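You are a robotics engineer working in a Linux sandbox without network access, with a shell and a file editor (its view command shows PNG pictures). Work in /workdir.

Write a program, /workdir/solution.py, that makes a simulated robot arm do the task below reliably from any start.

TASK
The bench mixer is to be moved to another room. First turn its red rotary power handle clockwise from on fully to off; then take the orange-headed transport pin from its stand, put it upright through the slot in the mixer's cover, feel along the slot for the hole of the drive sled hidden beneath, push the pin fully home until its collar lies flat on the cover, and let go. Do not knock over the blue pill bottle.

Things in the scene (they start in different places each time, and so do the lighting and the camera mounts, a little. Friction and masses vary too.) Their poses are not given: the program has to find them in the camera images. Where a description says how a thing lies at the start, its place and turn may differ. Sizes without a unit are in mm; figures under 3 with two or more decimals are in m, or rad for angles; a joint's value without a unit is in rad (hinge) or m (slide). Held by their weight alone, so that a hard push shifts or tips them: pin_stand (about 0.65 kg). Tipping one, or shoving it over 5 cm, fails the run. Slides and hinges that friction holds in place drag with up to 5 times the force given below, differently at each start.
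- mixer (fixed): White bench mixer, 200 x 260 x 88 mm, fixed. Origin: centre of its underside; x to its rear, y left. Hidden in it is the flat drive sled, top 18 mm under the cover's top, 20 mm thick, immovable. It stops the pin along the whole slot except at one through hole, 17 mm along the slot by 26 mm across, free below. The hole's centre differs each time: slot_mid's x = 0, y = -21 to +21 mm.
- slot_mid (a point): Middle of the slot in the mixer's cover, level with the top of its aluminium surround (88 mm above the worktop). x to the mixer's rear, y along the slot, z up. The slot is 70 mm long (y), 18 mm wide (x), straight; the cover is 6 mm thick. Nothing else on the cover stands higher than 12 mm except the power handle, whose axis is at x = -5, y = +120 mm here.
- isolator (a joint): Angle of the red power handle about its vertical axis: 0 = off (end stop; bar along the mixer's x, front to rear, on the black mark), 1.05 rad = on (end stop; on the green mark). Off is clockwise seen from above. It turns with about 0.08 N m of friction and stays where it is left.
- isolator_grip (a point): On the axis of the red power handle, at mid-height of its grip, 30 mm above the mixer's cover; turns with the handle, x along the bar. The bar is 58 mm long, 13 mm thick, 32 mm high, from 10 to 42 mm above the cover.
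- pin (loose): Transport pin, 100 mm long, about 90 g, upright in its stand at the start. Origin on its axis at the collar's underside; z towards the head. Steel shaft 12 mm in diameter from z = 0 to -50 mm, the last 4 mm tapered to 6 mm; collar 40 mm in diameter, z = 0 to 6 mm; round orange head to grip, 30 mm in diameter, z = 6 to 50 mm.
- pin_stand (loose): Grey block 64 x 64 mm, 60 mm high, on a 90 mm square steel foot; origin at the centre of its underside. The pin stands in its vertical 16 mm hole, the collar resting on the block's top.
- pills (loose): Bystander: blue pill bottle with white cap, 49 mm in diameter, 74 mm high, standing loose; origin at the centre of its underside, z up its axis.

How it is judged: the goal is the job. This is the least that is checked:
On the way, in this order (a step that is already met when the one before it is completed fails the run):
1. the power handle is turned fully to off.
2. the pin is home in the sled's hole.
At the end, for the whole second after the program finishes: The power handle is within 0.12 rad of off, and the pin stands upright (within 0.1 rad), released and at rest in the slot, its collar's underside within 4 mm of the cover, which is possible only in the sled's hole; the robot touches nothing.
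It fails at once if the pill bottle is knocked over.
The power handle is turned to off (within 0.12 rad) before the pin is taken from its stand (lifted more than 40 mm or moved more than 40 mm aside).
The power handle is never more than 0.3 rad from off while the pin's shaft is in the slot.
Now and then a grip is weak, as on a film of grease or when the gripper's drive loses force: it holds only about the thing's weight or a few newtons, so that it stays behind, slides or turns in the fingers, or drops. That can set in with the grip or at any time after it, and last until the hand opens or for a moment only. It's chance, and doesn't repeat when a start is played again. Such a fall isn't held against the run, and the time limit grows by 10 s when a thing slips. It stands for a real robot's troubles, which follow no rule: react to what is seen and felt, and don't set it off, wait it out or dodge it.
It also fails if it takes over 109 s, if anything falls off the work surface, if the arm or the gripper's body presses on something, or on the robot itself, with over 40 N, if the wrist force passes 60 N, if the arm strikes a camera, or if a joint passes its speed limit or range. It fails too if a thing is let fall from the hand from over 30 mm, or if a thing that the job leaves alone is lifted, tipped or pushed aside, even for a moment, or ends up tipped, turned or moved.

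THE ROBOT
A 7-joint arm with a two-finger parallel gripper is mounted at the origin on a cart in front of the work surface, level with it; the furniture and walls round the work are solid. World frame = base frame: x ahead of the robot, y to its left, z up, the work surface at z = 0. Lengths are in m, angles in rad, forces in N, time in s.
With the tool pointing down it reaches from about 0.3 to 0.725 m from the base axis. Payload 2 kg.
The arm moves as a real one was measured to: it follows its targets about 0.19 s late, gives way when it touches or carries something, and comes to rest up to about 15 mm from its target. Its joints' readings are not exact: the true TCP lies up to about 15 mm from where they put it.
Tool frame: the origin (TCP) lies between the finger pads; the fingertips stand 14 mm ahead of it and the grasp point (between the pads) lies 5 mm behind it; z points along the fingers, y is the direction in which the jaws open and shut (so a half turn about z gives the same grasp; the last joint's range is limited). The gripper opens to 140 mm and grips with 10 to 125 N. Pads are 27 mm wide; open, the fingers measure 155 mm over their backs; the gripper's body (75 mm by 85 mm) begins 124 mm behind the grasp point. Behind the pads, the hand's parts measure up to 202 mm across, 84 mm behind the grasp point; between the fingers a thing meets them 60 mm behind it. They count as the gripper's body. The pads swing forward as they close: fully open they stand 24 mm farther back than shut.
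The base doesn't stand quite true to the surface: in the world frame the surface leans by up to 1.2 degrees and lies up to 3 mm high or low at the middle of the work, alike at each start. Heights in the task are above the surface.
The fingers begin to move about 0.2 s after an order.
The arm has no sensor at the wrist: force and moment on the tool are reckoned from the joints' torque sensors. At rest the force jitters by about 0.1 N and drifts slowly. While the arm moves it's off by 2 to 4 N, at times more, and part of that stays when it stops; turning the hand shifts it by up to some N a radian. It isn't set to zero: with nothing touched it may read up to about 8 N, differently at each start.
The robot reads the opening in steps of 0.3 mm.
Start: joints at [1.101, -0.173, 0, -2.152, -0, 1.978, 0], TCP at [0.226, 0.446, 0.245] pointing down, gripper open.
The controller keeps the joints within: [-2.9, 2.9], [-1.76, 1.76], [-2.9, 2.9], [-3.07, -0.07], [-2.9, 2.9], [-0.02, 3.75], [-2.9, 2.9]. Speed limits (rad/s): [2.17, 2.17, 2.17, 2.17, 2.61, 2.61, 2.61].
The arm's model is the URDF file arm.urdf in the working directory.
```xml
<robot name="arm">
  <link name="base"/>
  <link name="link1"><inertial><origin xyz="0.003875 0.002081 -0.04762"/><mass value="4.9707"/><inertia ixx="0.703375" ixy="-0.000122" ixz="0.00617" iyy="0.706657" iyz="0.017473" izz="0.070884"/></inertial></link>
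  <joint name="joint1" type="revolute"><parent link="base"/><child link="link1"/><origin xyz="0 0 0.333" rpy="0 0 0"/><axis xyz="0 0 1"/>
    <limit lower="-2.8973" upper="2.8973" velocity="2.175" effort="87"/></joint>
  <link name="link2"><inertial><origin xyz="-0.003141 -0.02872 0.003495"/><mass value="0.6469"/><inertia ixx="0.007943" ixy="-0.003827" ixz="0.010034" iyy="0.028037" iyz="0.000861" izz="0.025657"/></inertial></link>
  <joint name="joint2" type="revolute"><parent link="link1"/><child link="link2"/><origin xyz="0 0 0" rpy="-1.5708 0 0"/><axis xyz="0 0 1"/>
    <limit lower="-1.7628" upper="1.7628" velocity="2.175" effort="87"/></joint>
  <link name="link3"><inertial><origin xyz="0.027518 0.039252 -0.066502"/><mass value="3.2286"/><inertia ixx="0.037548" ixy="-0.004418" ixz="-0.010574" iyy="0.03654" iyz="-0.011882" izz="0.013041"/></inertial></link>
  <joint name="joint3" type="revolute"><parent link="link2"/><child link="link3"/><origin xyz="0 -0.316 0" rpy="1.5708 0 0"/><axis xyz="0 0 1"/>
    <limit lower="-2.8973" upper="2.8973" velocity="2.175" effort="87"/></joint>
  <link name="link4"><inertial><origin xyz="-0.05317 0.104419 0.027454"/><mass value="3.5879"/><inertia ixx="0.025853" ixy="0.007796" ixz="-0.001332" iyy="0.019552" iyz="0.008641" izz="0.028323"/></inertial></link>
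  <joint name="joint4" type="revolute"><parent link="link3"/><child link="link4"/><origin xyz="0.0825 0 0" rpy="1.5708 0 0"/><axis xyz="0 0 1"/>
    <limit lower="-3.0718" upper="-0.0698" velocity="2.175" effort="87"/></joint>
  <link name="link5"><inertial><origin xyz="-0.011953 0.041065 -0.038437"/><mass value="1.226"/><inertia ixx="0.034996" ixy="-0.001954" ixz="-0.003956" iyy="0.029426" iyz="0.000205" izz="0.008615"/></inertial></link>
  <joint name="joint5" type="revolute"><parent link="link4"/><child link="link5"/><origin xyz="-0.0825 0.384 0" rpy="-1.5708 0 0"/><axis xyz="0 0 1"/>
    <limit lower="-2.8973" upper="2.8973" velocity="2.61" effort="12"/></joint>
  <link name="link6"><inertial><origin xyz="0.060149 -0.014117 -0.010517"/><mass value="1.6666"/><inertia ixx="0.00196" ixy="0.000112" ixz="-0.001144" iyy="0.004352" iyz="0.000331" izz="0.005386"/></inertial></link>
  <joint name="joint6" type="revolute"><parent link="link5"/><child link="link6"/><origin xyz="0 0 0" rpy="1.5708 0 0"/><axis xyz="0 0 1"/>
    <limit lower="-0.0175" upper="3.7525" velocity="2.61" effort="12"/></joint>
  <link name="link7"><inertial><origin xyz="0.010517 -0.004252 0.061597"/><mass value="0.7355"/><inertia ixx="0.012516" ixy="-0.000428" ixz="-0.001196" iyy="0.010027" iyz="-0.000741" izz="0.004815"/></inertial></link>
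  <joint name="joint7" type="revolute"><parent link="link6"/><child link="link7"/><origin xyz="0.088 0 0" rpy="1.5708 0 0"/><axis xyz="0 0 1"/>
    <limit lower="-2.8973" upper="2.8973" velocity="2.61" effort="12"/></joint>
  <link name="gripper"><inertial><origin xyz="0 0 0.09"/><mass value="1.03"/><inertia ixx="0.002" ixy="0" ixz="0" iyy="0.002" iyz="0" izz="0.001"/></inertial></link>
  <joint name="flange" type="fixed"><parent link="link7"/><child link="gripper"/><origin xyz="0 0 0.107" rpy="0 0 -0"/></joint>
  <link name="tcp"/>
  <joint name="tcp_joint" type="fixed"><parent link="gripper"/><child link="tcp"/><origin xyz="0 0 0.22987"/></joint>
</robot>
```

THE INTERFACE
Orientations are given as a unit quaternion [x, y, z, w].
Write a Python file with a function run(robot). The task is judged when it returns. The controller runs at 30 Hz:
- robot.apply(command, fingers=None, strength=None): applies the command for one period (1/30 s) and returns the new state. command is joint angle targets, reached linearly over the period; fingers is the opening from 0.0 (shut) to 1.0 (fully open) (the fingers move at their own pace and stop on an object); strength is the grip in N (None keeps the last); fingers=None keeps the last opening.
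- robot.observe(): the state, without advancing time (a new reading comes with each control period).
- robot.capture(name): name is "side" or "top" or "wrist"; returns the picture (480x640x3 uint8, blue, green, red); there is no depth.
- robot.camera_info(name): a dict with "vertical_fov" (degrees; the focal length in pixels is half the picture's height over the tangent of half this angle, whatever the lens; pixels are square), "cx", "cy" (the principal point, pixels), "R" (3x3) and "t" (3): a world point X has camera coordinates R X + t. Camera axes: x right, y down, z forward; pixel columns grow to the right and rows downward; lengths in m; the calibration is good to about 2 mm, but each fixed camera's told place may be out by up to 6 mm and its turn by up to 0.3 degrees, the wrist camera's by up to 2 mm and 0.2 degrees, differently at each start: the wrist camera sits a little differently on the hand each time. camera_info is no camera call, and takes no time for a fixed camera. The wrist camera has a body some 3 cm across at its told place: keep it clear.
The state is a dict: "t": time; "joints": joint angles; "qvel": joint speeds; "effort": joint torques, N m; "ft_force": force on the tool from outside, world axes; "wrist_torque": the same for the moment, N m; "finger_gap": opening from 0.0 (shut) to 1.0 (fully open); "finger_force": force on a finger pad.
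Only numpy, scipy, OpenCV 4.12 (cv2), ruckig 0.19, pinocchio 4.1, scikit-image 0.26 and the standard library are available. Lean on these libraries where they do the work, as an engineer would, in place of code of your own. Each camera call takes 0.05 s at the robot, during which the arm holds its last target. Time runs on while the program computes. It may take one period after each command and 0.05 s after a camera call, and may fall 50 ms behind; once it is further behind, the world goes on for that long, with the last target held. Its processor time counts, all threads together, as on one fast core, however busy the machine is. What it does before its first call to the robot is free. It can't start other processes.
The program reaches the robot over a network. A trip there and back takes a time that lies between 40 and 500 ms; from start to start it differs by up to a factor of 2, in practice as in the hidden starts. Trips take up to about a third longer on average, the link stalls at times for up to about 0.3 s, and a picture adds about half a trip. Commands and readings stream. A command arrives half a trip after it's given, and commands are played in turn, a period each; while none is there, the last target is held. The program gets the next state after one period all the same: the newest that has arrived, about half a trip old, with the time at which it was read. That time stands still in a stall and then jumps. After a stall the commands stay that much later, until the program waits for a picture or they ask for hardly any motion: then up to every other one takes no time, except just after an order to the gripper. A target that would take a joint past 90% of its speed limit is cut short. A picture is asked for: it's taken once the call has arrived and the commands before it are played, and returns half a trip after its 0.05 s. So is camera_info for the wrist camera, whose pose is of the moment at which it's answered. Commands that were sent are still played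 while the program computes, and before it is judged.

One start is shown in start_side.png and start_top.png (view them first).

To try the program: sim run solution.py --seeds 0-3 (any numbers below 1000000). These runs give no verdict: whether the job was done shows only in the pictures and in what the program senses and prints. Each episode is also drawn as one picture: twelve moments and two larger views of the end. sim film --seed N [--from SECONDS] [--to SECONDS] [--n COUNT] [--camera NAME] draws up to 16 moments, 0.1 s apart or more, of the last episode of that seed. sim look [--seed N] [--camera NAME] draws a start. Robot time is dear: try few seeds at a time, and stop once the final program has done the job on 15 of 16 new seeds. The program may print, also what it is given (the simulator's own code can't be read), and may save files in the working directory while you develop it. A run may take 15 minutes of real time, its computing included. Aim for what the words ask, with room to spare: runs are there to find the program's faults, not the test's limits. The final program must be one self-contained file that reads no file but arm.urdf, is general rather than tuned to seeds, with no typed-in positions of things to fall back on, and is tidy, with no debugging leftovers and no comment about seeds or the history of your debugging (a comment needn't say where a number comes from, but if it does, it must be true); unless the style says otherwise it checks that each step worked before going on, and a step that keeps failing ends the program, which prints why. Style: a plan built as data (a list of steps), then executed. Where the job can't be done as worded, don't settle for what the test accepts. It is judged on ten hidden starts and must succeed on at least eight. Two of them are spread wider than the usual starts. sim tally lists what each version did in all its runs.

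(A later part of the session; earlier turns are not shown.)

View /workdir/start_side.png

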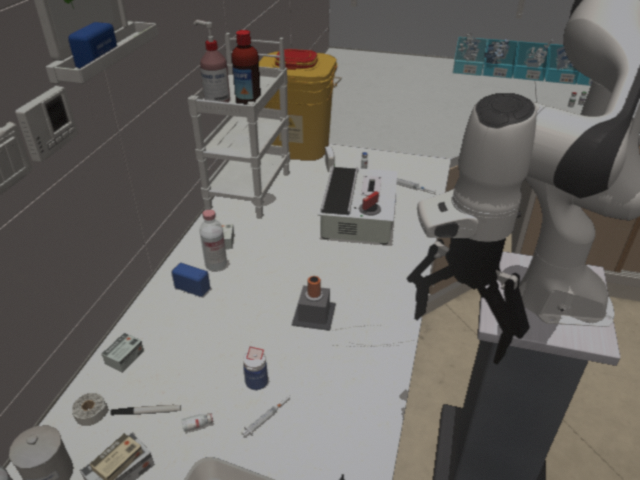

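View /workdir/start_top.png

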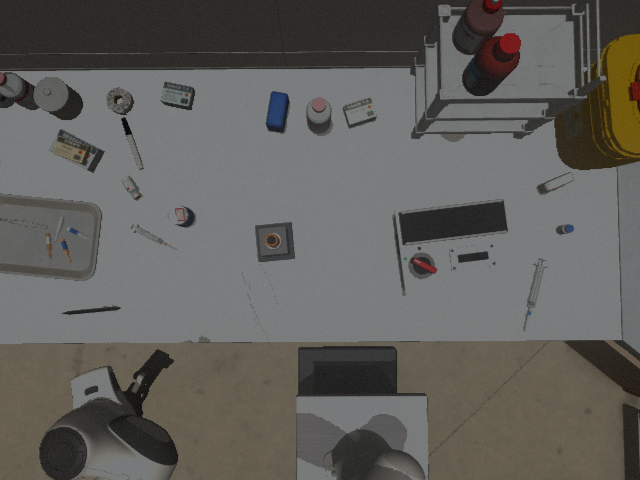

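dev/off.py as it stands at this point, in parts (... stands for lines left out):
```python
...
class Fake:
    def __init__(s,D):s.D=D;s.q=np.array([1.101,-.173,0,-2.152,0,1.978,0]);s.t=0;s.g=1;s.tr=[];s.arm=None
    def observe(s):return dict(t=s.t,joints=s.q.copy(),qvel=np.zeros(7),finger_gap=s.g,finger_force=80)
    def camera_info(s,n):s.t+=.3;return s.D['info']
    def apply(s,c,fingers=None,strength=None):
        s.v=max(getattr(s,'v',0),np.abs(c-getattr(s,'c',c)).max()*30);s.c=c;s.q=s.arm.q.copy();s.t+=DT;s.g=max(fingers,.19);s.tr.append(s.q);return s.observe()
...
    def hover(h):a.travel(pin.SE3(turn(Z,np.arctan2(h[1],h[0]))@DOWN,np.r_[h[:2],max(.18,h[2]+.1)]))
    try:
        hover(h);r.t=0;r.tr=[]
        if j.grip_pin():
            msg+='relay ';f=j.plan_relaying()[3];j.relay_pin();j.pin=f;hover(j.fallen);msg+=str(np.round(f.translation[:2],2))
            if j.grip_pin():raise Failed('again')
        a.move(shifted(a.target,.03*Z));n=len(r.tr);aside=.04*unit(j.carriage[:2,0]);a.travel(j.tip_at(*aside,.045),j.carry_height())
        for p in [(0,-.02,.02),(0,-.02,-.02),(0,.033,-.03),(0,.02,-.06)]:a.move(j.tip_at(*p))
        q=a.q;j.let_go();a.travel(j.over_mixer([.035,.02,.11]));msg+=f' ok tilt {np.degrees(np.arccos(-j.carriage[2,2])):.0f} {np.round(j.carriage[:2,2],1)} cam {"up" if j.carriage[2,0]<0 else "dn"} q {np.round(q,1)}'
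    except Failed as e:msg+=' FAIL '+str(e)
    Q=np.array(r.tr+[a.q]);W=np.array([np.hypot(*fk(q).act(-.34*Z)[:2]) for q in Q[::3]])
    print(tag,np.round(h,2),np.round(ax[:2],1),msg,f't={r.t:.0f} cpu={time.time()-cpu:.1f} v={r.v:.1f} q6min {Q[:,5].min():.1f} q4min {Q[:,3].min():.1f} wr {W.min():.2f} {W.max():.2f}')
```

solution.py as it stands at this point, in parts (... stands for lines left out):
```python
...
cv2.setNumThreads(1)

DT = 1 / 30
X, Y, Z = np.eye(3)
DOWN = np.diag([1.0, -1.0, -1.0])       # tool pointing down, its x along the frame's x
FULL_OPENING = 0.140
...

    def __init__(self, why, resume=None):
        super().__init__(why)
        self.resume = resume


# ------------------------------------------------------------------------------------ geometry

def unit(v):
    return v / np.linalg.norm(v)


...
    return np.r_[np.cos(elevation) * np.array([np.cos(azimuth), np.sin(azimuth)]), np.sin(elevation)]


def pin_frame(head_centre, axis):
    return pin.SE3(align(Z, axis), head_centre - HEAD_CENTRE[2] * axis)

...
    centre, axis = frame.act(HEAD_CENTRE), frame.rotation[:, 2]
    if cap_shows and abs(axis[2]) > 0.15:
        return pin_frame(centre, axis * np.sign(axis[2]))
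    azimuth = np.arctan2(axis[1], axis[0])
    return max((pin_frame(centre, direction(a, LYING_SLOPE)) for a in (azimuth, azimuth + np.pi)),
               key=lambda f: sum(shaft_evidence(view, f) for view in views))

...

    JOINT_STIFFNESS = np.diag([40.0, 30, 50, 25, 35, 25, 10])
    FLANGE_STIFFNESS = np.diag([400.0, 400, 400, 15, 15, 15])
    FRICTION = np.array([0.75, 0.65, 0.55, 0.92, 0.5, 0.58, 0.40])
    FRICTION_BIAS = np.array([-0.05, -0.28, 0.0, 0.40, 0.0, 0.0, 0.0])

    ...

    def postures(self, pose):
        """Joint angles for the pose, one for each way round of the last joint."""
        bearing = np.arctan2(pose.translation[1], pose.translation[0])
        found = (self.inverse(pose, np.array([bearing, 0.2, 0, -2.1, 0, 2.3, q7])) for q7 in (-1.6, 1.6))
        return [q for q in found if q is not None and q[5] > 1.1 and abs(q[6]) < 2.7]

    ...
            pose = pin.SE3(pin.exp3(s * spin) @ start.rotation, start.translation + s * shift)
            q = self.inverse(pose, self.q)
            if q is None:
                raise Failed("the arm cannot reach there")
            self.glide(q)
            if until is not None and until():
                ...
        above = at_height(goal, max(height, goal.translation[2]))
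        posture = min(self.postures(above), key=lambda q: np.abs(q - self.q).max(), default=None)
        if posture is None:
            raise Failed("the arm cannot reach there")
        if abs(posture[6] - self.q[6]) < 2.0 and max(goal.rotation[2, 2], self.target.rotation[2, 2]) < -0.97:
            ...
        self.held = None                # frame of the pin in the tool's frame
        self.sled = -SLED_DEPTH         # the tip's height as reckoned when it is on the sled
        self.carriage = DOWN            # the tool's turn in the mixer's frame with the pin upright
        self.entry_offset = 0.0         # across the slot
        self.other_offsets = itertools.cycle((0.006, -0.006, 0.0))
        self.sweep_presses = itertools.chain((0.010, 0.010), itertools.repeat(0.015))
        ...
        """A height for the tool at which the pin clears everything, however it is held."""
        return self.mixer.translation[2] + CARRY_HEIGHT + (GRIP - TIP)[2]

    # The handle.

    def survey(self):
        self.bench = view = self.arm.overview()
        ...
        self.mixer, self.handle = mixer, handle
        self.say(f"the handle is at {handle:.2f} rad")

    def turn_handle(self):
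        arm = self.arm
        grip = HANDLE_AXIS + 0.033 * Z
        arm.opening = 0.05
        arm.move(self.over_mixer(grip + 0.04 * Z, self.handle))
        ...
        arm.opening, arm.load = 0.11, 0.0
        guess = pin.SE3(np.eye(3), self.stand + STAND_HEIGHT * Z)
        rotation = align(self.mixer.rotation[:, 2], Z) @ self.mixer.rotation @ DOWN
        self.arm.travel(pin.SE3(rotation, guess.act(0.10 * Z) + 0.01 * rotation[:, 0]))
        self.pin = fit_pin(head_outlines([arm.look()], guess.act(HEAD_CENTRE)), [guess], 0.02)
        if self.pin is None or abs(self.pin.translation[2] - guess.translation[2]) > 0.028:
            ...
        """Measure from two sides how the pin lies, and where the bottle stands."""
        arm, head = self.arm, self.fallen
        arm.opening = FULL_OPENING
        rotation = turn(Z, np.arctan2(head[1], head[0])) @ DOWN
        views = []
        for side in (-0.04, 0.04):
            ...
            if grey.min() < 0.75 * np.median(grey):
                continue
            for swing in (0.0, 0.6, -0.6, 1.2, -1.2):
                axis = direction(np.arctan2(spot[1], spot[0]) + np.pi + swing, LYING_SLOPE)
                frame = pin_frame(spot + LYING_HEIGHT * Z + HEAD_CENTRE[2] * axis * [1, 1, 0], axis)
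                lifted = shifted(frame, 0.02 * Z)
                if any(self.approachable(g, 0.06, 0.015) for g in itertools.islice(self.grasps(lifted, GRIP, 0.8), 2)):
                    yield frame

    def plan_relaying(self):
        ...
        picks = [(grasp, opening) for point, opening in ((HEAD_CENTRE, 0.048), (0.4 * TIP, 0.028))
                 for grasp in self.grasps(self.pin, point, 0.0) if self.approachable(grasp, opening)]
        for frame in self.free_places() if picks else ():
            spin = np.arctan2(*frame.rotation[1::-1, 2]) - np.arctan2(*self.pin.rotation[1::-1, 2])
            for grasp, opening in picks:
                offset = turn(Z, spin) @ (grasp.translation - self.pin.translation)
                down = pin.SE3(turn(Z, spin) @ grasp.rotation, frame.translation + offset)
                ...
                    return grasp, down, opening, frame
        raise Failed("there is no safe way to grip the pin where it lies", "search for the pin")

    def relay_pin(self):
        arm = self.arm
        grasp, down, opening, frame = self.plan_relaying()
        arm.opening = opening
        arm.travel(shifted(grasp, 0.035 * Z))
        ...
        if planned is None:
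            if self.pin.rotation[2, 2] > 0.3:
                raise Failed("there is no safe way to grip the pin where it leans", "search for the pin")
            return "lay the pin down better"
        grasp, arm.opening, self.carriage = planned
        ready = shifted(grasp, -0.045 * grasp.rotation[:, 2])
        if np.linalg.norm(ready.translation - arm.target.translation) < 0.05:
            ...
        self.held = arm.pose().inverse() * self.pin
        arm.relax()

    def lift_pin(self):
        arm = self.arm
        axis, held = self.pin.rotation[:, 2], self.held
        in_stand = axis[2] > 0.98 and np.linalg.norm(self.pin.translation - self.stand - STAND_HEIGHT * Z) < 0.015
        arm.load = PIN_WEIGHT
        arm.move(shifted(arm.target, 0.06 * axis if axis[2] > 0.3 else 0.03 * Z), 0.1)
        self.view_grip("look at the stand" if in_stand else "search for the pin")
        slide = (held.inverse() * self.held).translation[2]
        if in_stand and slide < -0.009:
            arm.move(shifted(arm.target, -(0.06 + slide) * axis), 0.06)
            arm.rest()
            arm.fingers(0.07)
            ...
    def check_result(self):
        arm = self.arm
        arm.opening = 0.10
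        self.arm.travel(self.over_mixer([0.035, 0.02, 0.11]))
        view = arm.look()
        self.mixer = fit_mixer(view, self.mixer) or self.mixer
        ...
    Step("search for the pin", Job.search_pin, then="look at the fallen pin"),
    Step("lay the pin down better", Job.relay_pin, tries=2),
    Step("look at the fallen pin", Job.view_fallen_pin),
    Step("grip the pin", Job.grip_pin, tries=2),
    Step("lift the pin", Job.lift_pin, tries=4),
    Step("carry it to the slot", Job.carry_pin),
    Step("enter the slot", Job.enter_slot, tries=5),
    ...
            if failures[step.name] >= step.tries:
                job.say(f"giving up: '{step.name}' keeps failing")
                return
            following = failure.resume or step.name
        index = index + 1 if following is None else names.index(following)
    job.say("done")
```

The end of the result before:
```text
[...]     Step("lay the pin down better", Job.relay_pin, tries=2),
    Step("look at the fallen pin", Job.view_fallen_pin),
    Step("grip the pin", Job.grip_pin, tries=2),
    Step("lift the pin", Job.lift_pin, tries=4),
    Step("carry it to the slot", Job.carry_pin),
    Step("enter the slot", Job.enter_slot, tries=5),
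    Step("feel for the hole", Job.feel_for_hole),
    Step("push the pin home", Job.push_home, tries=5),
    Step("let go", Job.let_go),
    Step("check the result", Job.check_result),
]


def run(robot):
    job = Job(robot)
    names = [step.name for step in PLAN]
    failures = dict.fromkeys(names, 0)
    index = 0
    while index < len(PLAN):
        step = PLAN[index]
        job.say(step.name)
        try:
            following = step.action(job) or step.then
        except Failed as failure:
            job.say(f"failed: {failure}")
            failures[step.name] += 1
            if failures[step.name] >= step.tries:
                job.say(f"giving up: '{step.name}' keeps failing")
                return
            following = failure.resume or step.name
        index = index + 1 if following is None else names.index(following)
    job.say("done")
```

```bash
cd /workdir; python3 - <<'E'
s=open('solution.py').read()
def rep(a,b,n=1):
    global s
    assert s.count(a)==n,(a,s.count(a))
    s=s.replace(a,b)
rep("X, Y, Z = np.eye(3)","Z = np.array([0.0, 0.0, 1.0])")
rep('''        self.resume = resume

''','''        self.resume = resume


class OutOfReach(Exception):
    """The arm cannot take a pose; trying again would not help."""

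''')
rep('raise Failed("the arm cannot reach there")','raise OutOfReach',2)
rep('''            following = failure.resume or step.name
''','''            following = failure.resume or step.name
        except OutOfReach:
            job.say(f"giving up: '{step.name}' is out of the arm's reach")
            return
''')
rep('''            return "lay the pin down better"
''','''            raise Failed("the pin cannot be set upright from how it lies", "lay the pin down better")
''')
rep("Job.grip_pin, tries=2","Job.grip_pin")
rep("        if in_stand and slide < -0.009:\n","        if in_stand and slide < -0.009 and self.put_backs < 2:\n            self.put_backs += 1\n")
rep("        self.entry_offset = 0.0  ","        self.put_backs = 0\n        self.entry_offset = 0.0  ")
rep("Job.lift_pin, tries=4","Job.lift_pin, tries=5")
rep("        self.arm.travel(self.over_mixer([0.035, 0.02","        arm.travel(self.over_mixer([0.035, 0.02")
rep("        self.arm.travel(pin.SE3(rotation, guess","        arm.travel(pin.SE3(rotation, guess")
rep('''                lifted = shifted(frame, 0.02 * Z)
                if any(self.approachable(g, 0.06, 0.015) for g in itertools.islice(self.grasps(lifted, GRIP, 0.8), 2)):
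''','''                trials = itertools.islice(self.grasps(shifted(frame, 0.02 * Z), GRIP, 0.8), 2)
                if any(self.approachable(grasp, 0.06, 0.015) for grasp in trials):
''')
rep('''            spin = np.arctan2(*frame.rotation[1::-1, 2]) - np.arctan2(*self.pin.rotation[1::-1, 2])
''','''            spin = bearing(frame.rotation[:, 2]) - bearing(self.pin.rotation[:, 2])
''')
rep('''def pin_frame(''','''def bearing(v):
    return np.arctan2(v[1], v[0])


def pin_frame(''')
rep("np.arctan2(spot[1], spot[0])","bearing(spot)");rep("np.arctan2(head[1], head[0])","bearing(head)")
rep("    azimuth = np.arctan2(axis[1], axis[0])\n","")
rep("for a in (azimuth, azimuth + np.pi))","for a in (bearing(axis), bearing(-axis)))")
rep('''        bearing = np.arctan2(pose.translation[1], pose.translation[0])
        found = (self.inverse(pose, np.array([bearing, 0.2,''','''        q1 = bearing(pose.translation)
        found = (self.inverse(pose, np.array([q1, 0.2,''')
rep('''    def relay_pin(self):
''','''    def relay_pin(self):
        """Take the lying pin from above and lay it down with its head towards the robot."""
''')
rep('''    def lift_pin(self):
''','''    def lift_pin(self):
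        """Draw the pin out, and see whether it came along."""
''')
rep('''    def turn_handle(self):
''','''    def turn_handle(self):
        """Grip the bar and turn it a little past off, so that it rests on its stop."""
''')
rep("    # The handle.\n","    # Finding things, and the handle.\n")
rep('''    FRICTION = np''','''    FRICTION = np''')
open('solution.py','w').write(s)
E
sed -n '/^class Arm/,/def view_stand/p' solution.py; python3 - <<'E'
import re
s=open('/workdir/dev/off.py').read().replace("if j.grip_pin():\n","if j.plan_grasp(j.pin) is None:\n").replace("            if j.grip_pin():raise Failed('again')\n","        j.grip_pin()\n").replace("except Failed as e","except (Failed,OutOfReach) as e").replace("    def camera_info","    def capture(s,n):return np.zeros((480,640,3),np.uint8)\n    def camera_info")
open('/workdir/dev/off.py','w').write(s)
E
python3 dev/off.py 1 | grep -c ' ok '; sim run solution.py --seeds 115-116;  sim run solution.py --seeds 111; sim run solution.py --seeds 106
```

```text
class Arm:
    """Straight tool moves, with the joints' friction fed forward through the arm's stiffness."""

    JOINT_STIFFNESS = np.diag([40.0, 30, 50, 25, 35, 25, 10])
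    FLANGE_STIFFNESS = np.diag([400.0, 400, 400, 15, 15, 15])
    FRICTION = np.array([0.75, 0.65, 0.55, 0.92, 0.5, 0.58, 0.40])
    FRICTION_BIAS = np.array([-0.05, -0.28, 0.0, 0.40, 0.0, 0.0, 0.0])

    def __init__(self, robot):
        self.robot = robot
        self.model = pin.buildModelFromUrdf("arm.urdf")
        self.data = self.model.createData()
        self.tcp, self.flange = self.model.getFrameId("tcp"), self.model.getFrameId("gripper")
        self.wrist_info = robot.camera_info("wrist")
        self.state = robot.observe()
        self.q = np.array(self.state["joints"])
        self.start, self.target = self.q, self.pose()
        self.mount = self.target.inverse() * camera_pose(self.wrist_info)
        self.heading = np.zeros(7)      # the way each joint was last asked to go
        self.torque = np.zeros(7)
        self.trim = np.zeros(7)
        self.load = 0.0
        self.opening, self.strength = FULL_OPENING, 40.0

    def forward(self, q):
        pin.framesForwardKinematics(self.model, self.data, q)
        return self.data.oMf[self.tcp].copy()

    def jacobian(self, q, frame):
        return pin.computeFrameJacobian(self.model, self.data, q, frame, pin.LOCAL_WORLD_ALIGNED)

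    def inverse(self, pose, q):
        """Joint angles for the pose, near q and sparing the elbow's swing; None if out of reach."""
        weights = np.array([1, 1, 0.05, 1, 1, 1, 1])
        low, high = self.model.lowerPositionLimit + 0.08, self.model.upperPositionLimit - 0.08
        for _ in range(60):
            now = self.forward(q)
            error = np.r_[pose.translation - now.translation, pin.log3(pose.rotation @ now.rotation.T)]
            if np.abs(error).max() < 1e-5:
                return q
            jac = self.jacobian(q, self.tcp)
            step = weights * (jac.T @ np.linalg.solve(jac * weights @ jac.T + 1e-5 * np.eye(6), error))
            q = np.clip(q + step / max(1.0, np.abs(step).max() / 0.3), low, high)
        return None

    def postures(self, pose):
        """Joint angles for the pose, one for each way round of the last joint."""
        q1 = bearing(pose.translation)
        found = (self.inverse(pose, np.array([q1, 0.2, 0, -2.1, 0, 2.3, q7])) for q7 in (-1.6, 1.6))
        return [q for q in found if q is not None and q[5] > 1.1 and abs(q[6]) < 2.7]

    def stiffness(self):
        jac = self.jacobian(self.q, self.flange)
        return self.JOINT_STIFFNESS + jac.T @ self.FLANGE_STIFFNESS @ jac

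    def pose(self):
        return self.forward(np.array(self.state["joints"]))

    def gap(self):
        return self.state["finger_gap"] * FULL_OPENING

    def tick(self, q):
        """One control period towards the joint angles q."""
        moving = np.abs(q - self.q) > 2e-5
        self.heading[moving] = np.sign(q - self.q)[moving]
        self.trim[moving] *= 0.98
        self.q = q
        wanted = (self.FRICTION_BIAS + self.FRICTION * self.heading + self.trim
                  + self.jacobian(q, self.tcp)[2] * self.load)
        self.torque += 0.35 * (wanted - self.torque)
        command = q + np.linalg.solve(self.stiffness(), self.torque)
        self.state = self.robot.apply(command, fingers=self.opening / FULL_OPENING, strength=self.strength)

    def glide(self, q):
        """Go on to q in one period, or in more if a joint would be too fast."""
        periods = int(np.abs(q - self.q).max() / (1.4 * DT)) + 1
        for part in np.linspace(self.q, q, periods + 1)[1:]:
            self.tick(part)
        self.target = self.forward(q)

    def hold(self, seconds):
        for _ in range(round(seconds / DT)):
            self.tick(self.q)

    @staticmethod
    def progress(speed, acceleration):
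        """A smooth run from 0 to 1, one value a period."""
        request, path = ruckig.InputParameter(1), ruckig.Trajectory(1)
        request.current_position, request.target_position = [0.0], [1.0]
        request.max_velocity, request.max_acceleration = [speed], [acceleration]
        request.max_jerk = [6 * acceleration]
        ruckig.Ruckig(1).calculate(request, path)
        return [path.at_time(min(t, path.duration))[0][0] for t in np.arange(DT, path.duration + DT, DT)]

    def move(self, goal, speed=0.35, until=None):
        """Move the tool in a straight line; True if stopped early by `until`."""
        start = self.target
        shift, spin = goal.translation - start.translation, pin.log3(goal.rotation @ start.rotation.T)
        length = max(np.linalg.norm(shift), 0.25 * np.linalg.norm(spin), 1e-4)
        for s in self.progress(speed / length, 0.7 / length):
            pose = pin.SE3(pin.exp3(s * spin) @ start.rotation, start.translation + s * shift)
            q = self.inverse(pose, self.q)
            if q is None:
                raise OutOfReach
            self.glide(q)
            if until is not None and until():
                return True
        return False

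    def travel(self, goal, height=TRAVEL_HEIGHT):
        """Go to the goal by way of the given height: straight, unless the hand must turn far."""
        if self.target.translation[2] < height - 0.005:
            self.move(at_height(self.target, height))
        above = at_height(goal, max(height, goal.translation[2]))
        posture = min(self.postures(above), key=lambda q: np.abs(q - self.q).max(), default=None)
        if posture is None:
            raise OutOfReach
        if abs(posture[6] - self.q[6]) < 2.0 and max(goal.rotation[2, 2], self.target.rotation[2, 2]) < -0.97:
            self.move(above)
        else:
            self.swing(posture, height)
        if goal.translation[2] < height:
            self.move(goal, 0.2)

    def swing(self, goal, floor):
        """Move in joint space to the posture `goal`, lifted to keep the tool above `floor`."""
        start = self.q
        floor = min(floor, self.target.translation[2], self.forward(goal).translation[2])
        length = max(np.abs(goal - start).max(), 1e-3)
        for s in self.progress(1.0 / length, 1.5 / length):
            q = start + s * (goal - start)
            pose = self.forward(q)
            if pose.translation[2] < floor:
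                lifted = self.inverse(at_height(pose, floor), q)
                q = q if lifted is None else lifted
            self.glide(q)

    def rest(self):
        """Wait until all commands are played and the arm and the fingers stand still."""
        self.hold(0.3)
        self.robot.camera_info("wrist")     # answered only after the commands before it
        for _ in range(30):
            gap = self.gap()
            self.hold(2 * DT)
            if np.abs(self.state["qvel"]).max() < 0.012 and abs(self.gap() - gap) < 0.001:
                break

    def settle(self, tolerance=0.0015):
        """Come to rest in free air, and trim away what friction leaves of the error."""
        self.rest()
        for _ in range(2):
            if np.linalg.norm(self.pose().translation - self.target.translation) < tolerance:
                break
            error = self.q - self.state["joints"]
            off = np.abs(error) > 0.001
            onward = off & (np.sign(error) == self.heading)
            self.trim[onward] += (self.stiffness() @ error)[onward]
            self.heading[off] = np.sign(error)[off]
            self.rest()

    def relax(self):
        """Stop pressing: aim for where the arm is."""
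        self.q, self.target = np.array(self.state["joints"]), self.pose()
        self.heading[:], self.trim[:] = 0.0, 0.0

    def fingers(self, opening, strength=None):
        """Work the fingers and wait for them to stop."""
        travel_time = abs(opening - self.gap()) / 0.25
        self.opening, self.strength = opening, strength or self.strength
        self.hold(0.1 + travel_time)
        self.rest()

    def look(self):
        """A wrist picture, taken at rest."""
        self.hold(0.45)
        for _ in range(4):
            image = self.robot.capture("wrist")
            self.state = self.robot.observe()
            if np.abs(self.state["qvel"]).max() < 0.02:
                break
        return View(image, self.wrist_info, self.pose() * self.mount)

    def overview(self):
        view = View(self.robot.capture("top"), self.robot.camera_info("top"))
        self.state = self.robot.observe()
        return view


# ----------------------------------------------------------------------------------------- job

class Job:
    """The steps of the job and what is known about the scene."""

    def __init__(self, robot):
        self.arm = Arm(robot)
        self.mixer = None               # frame of the slot's middle
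        self.handle = None              # angle from off
        self.stand = None               # centre of the stand's underside
        self.bench = None               # the top camera's first picture
        self.bottles = []
        self.fallen = None              # rough centre of the head of a pin that is not in its stand
        self.pin = None                 # frame of the pin while it is not held
        self.held = None                # frame of the pin in the tool's frame
        self.sled = -SLED_DEPTH         # the tip's height as reckoned when it is on the sled
        self.carriage = DOWN            # the tool's turn in the mixer's frame with the pin upright
        self.put_backs = 0
        self.entry_offset = 0.0         # across the slot
        self.other_offsets = itertools.cycle((0.006, -0.006, 0.0))
        self.sweep_presses = itertools.chain((0.010, 0.010), itertools.repeat(0.015))
        self.viewpoints = itertools.cycle(([0.035, 0.06, 0.095], [0.03, 0.08, 0.095], [0.02, 0.04, 0.12]))

    def say(self, text):
        print(f"{self.arm.state['t']:5.1f} s  {text}")

    def over_mixer(self, point, yaw=0.0):
        return self.mixer * pin.SE3(turn(Z, yaw) @ DOWN, np.asarray(point, float))

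    def clearance(self, pose, opening):
        """The least distance between the hand at this pose and the things round it."""
        centres, radii = hand_balls(opening)
        centres = place(pose, centres)
        on_mixer = place(self.mixer.inverse(), centres)
        distances = [box_distance(on_mixer, box) for box in MIXER_BOXES]
        distances += [post_distance(centres, self.stand, 0.045, STAND_HEIGHT),
                      post_distance(centres, self.stand, 0.060, 0.006), centres[:, 2] - self.stand[2]]
        distances += [post_distance(centres, foot, 0.030, 0.080) for foot in self.bottles]
        return (np.array(distances) - radii).min()

    def workable(self, pose):
        """Whether the arm can take the pose with its wrist over the work and off its own body."""
        wrist = pose.act(-0.34 * Z)
        return 0.28 < np.hypot(*wrist[:2]) < 0.76 and bool(self.arm.postures(pose))

    def approachable(self, grasp, opening, margin=0.003):
        """Whether the hand can come down to the grasp along its fingers, clear of everything."""
        way = [grasp * pin.SE3(np.eye(3), -back * Z) for back in (0.0, 0.02, 0.04, 0.06)]
        return (all(self.clearance(pose, opening) > margin for pose in way)
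                and all(map(self.workable, (grasp, way[-1], at_height(way[-1], self.carry_height())))))

    def carry_height(self):
        """A height for the tool at which the pin clears everything, however it is held."""
        return self.mixer.translation[2] + CARRY_HEIGHT + (GRIP - TIP)[2]

    # Finding things, and the handle.

    def survey(self):
        self.bench = view = self.arm.overview()
        self.mixer = spot_mixer(view)
        head = spot_pin(view, STAND_HEIGHT + 0.04)
        if self.mixer is None or head is None:
            raise Failed("the top camera does not show both the mixer and the pin")
        self.stand = np.r_[head[:2], 0.0]

    def view_mixer(self):
        """Measure the slot's frame and the handle's angle from close above."""
        self.arm.opening = FULL_OPENING
        self.arm.travel(self.over_mixer(next(self.viewpoints)))
        view = self.arm.look()
        mixer = fit_mixer(view, self.mixer)
        handle = None if mixer is None else fit_handle(view, mixer)
        if handle is None:
            raise Failed("the wrist camera does not show the slot and the handle")
        self.mixer, self.handle = mixer, handle
        self.say(f"the handle is at {handle:.2f} rad")

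    def turn_handle(self):
        """Grip the bar and turn it a little past off, so that it rests on its stop."""
        arm = self.arm
        grip = HANDLE_AXIS + 0.033 * Z
        arm.opening = 0.05
        arm.move(self.over_mixer(grip + 0.04 * Z, self.handle))
        arm.settle(0.004)
        arm.move(self.over_mixer(grip, self.handle), 0.1)
        arm.rest()
        astride = np.linalg.norm(arm.pose().translation - arm.target.translation) < 0.010
        if astride:
            arm.fingers(0.0, 40.0)
        gripped = astride and 0.007 < arm.gap() < 0.022
        if gripped:
            arm.move(self.over_mixer(grip, -0.08), 0.2)
            arm.rest()
            arm.relax()
        arm.fingers(0.05)
        arm.move(shifted(arm.target, 0.045 * Z), 0.2)
        if not gripped:
            raise Failed("the fingers missed the handle", "look at the mixer")

    def check_off(self):
        self.view_mixer()
        if abs(self.handle) > 0.06:
            raise Failed("the handle is not at off", "turn the handle off")

    # Getting hold of the pin.

    def view_stand(self):
44
seed 115: ran (46.15 s, 0.07 s of it while the program computed)
  peaks (forces smoothed over 0.04 s; joint_speed as a share of its limit): {'wrist_N': 7.81, 'joint_speed': 0.45}
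  printed:
      0.2 s  survey the bench
      0.8 s  look at the mixer
      4.4 s  the handle is at 0.93 rad
      4.4 s  turn the handle off
     14.4 s  check that it is off
     16.6 s  the handle is at -0.01 rad
     16.6 s  look at the stand
     19.8 s  grip the pin
     24.7 s  lift the pin
     26.6 s  carry it to the slot
     30.9 s  enter the slot
     35.9 s  feel for the hole
     38.0 s  push the pin home
     40.9 s  the tip is 52 mm down, at y = -17 mm
     40.9 s  let go
     42.8 s  check the result
     44.7 s  the pin is seen at [  2. -19.  -5.] mm from the slot's middle, 0.01 rad from upright
     44.7 s  done
seed 116: ran (42.13 s, 0.07 s of it while the program computed)
  peaks (forces smoothed over 0.04 s; joint_speed as a share of its limit): {'wrist_N': 7.86, 'joint_speed': 0.47}
  printed:
      0.1 s  survey the bench
      0.5 s  look at the mixer
      3.5 s  the handle is at 1.02 rad
      3.5 s  turn the handle off
     11.9 s  check that it is off
     13.8 s  the handle is at -0.01 rad
     13.8 s  look at the stand
     16.5 s  grip the pin
     20.7 s  lift the pin
     22.4 s  carry it to the slot
     26.1 s  enter the slot
     30.7 s  feel for the hole
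     34.8 s  push the pin home
     37.5 s  the tip is 50 mm down, at y = 3 mm
     37.5 s  let go
     39.2 s  check the result
     40.7 s  the pin is seen at [ 2.  2. -3.] mm from the slot's middle, 0.02 rad from upright
     40.7 s  done
seed 115 drawn, picture: /workdir/pics/film_21_115.png
seed 116 drawn, picture: /workdir/pics/film_21_116.png
2 run
seed 111: ran (46.27 s, 0.06 s of it while the program computed)
  peaks (forces smoothed over 0.04 s; joint_speed as a share of its limit): {'wrist_N': 7.01, 'joint_speed': 0.46}
  printed:
      0.2 s  survey the bench
      0.8 s  look at the mixer
      4.6 s  the handle is at 1.03 rad
      4.6 s  turn the handle off
     13.7 s  check that it is off
     15.9 s  the handle is at -0.01 rad
     15.9 s  look at the stand
     19.7 s  grip the pin
     24.4 s  lift the pin
     26.5 s  carry it to the slot
     31.4 s  enter the slot
     36.4 s  feel for the hole
     38.4 s  push the pin home
     41.1 s  the tip is 51 mm down, at y = -16 mm
     41.1 s  let go
     43.1 s  check the result
     44.8 s  the pin is seen at [  2. -17.  -2.] mm from the slot's middle, 0.02 rad from upright
     44.8 s  done
seed 111 drawn, picture: /workdir/pics/film_22_111.png
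1 run
seed 106: ran (41.45 s, 0.06 s of it while the program computed)
  peaks (forces smoothed over 0.04 s; joint_speed as a share of its limit): {'wrist_N': 8.11, 'joint_speed': 0.41}
  printed:
      0.1 s  survey the bench
      0.4 s  look at the mixer
      4.0 s  the handle is at 0.91 rad
      4.0 s  turn the handle off
     12.8 s  check that it is off
     14.8 s  the handle is at -0.01 rad
     14.8 s  look at the stand
     18.1 s  grip the pin
     22.1 s  lift the pin
     23.9 s  carry it to the slot
     28.3 s  enter the slot
     32.6 s  feel for the hole
     34.3 s  push the pin home
     36.8 s  the tip is 50 mm down, at y = -16 mm
     36.8 s  let go
     38.5 s  check the result
     40.1 s  the pin is seen at [  2. -17.  -0.] mm from the slot's middle, 0.01 rad from upright
     40.1 s  done
seed 106 drawn, picture: /workdir/pics/film_23_106.png
1 run
```

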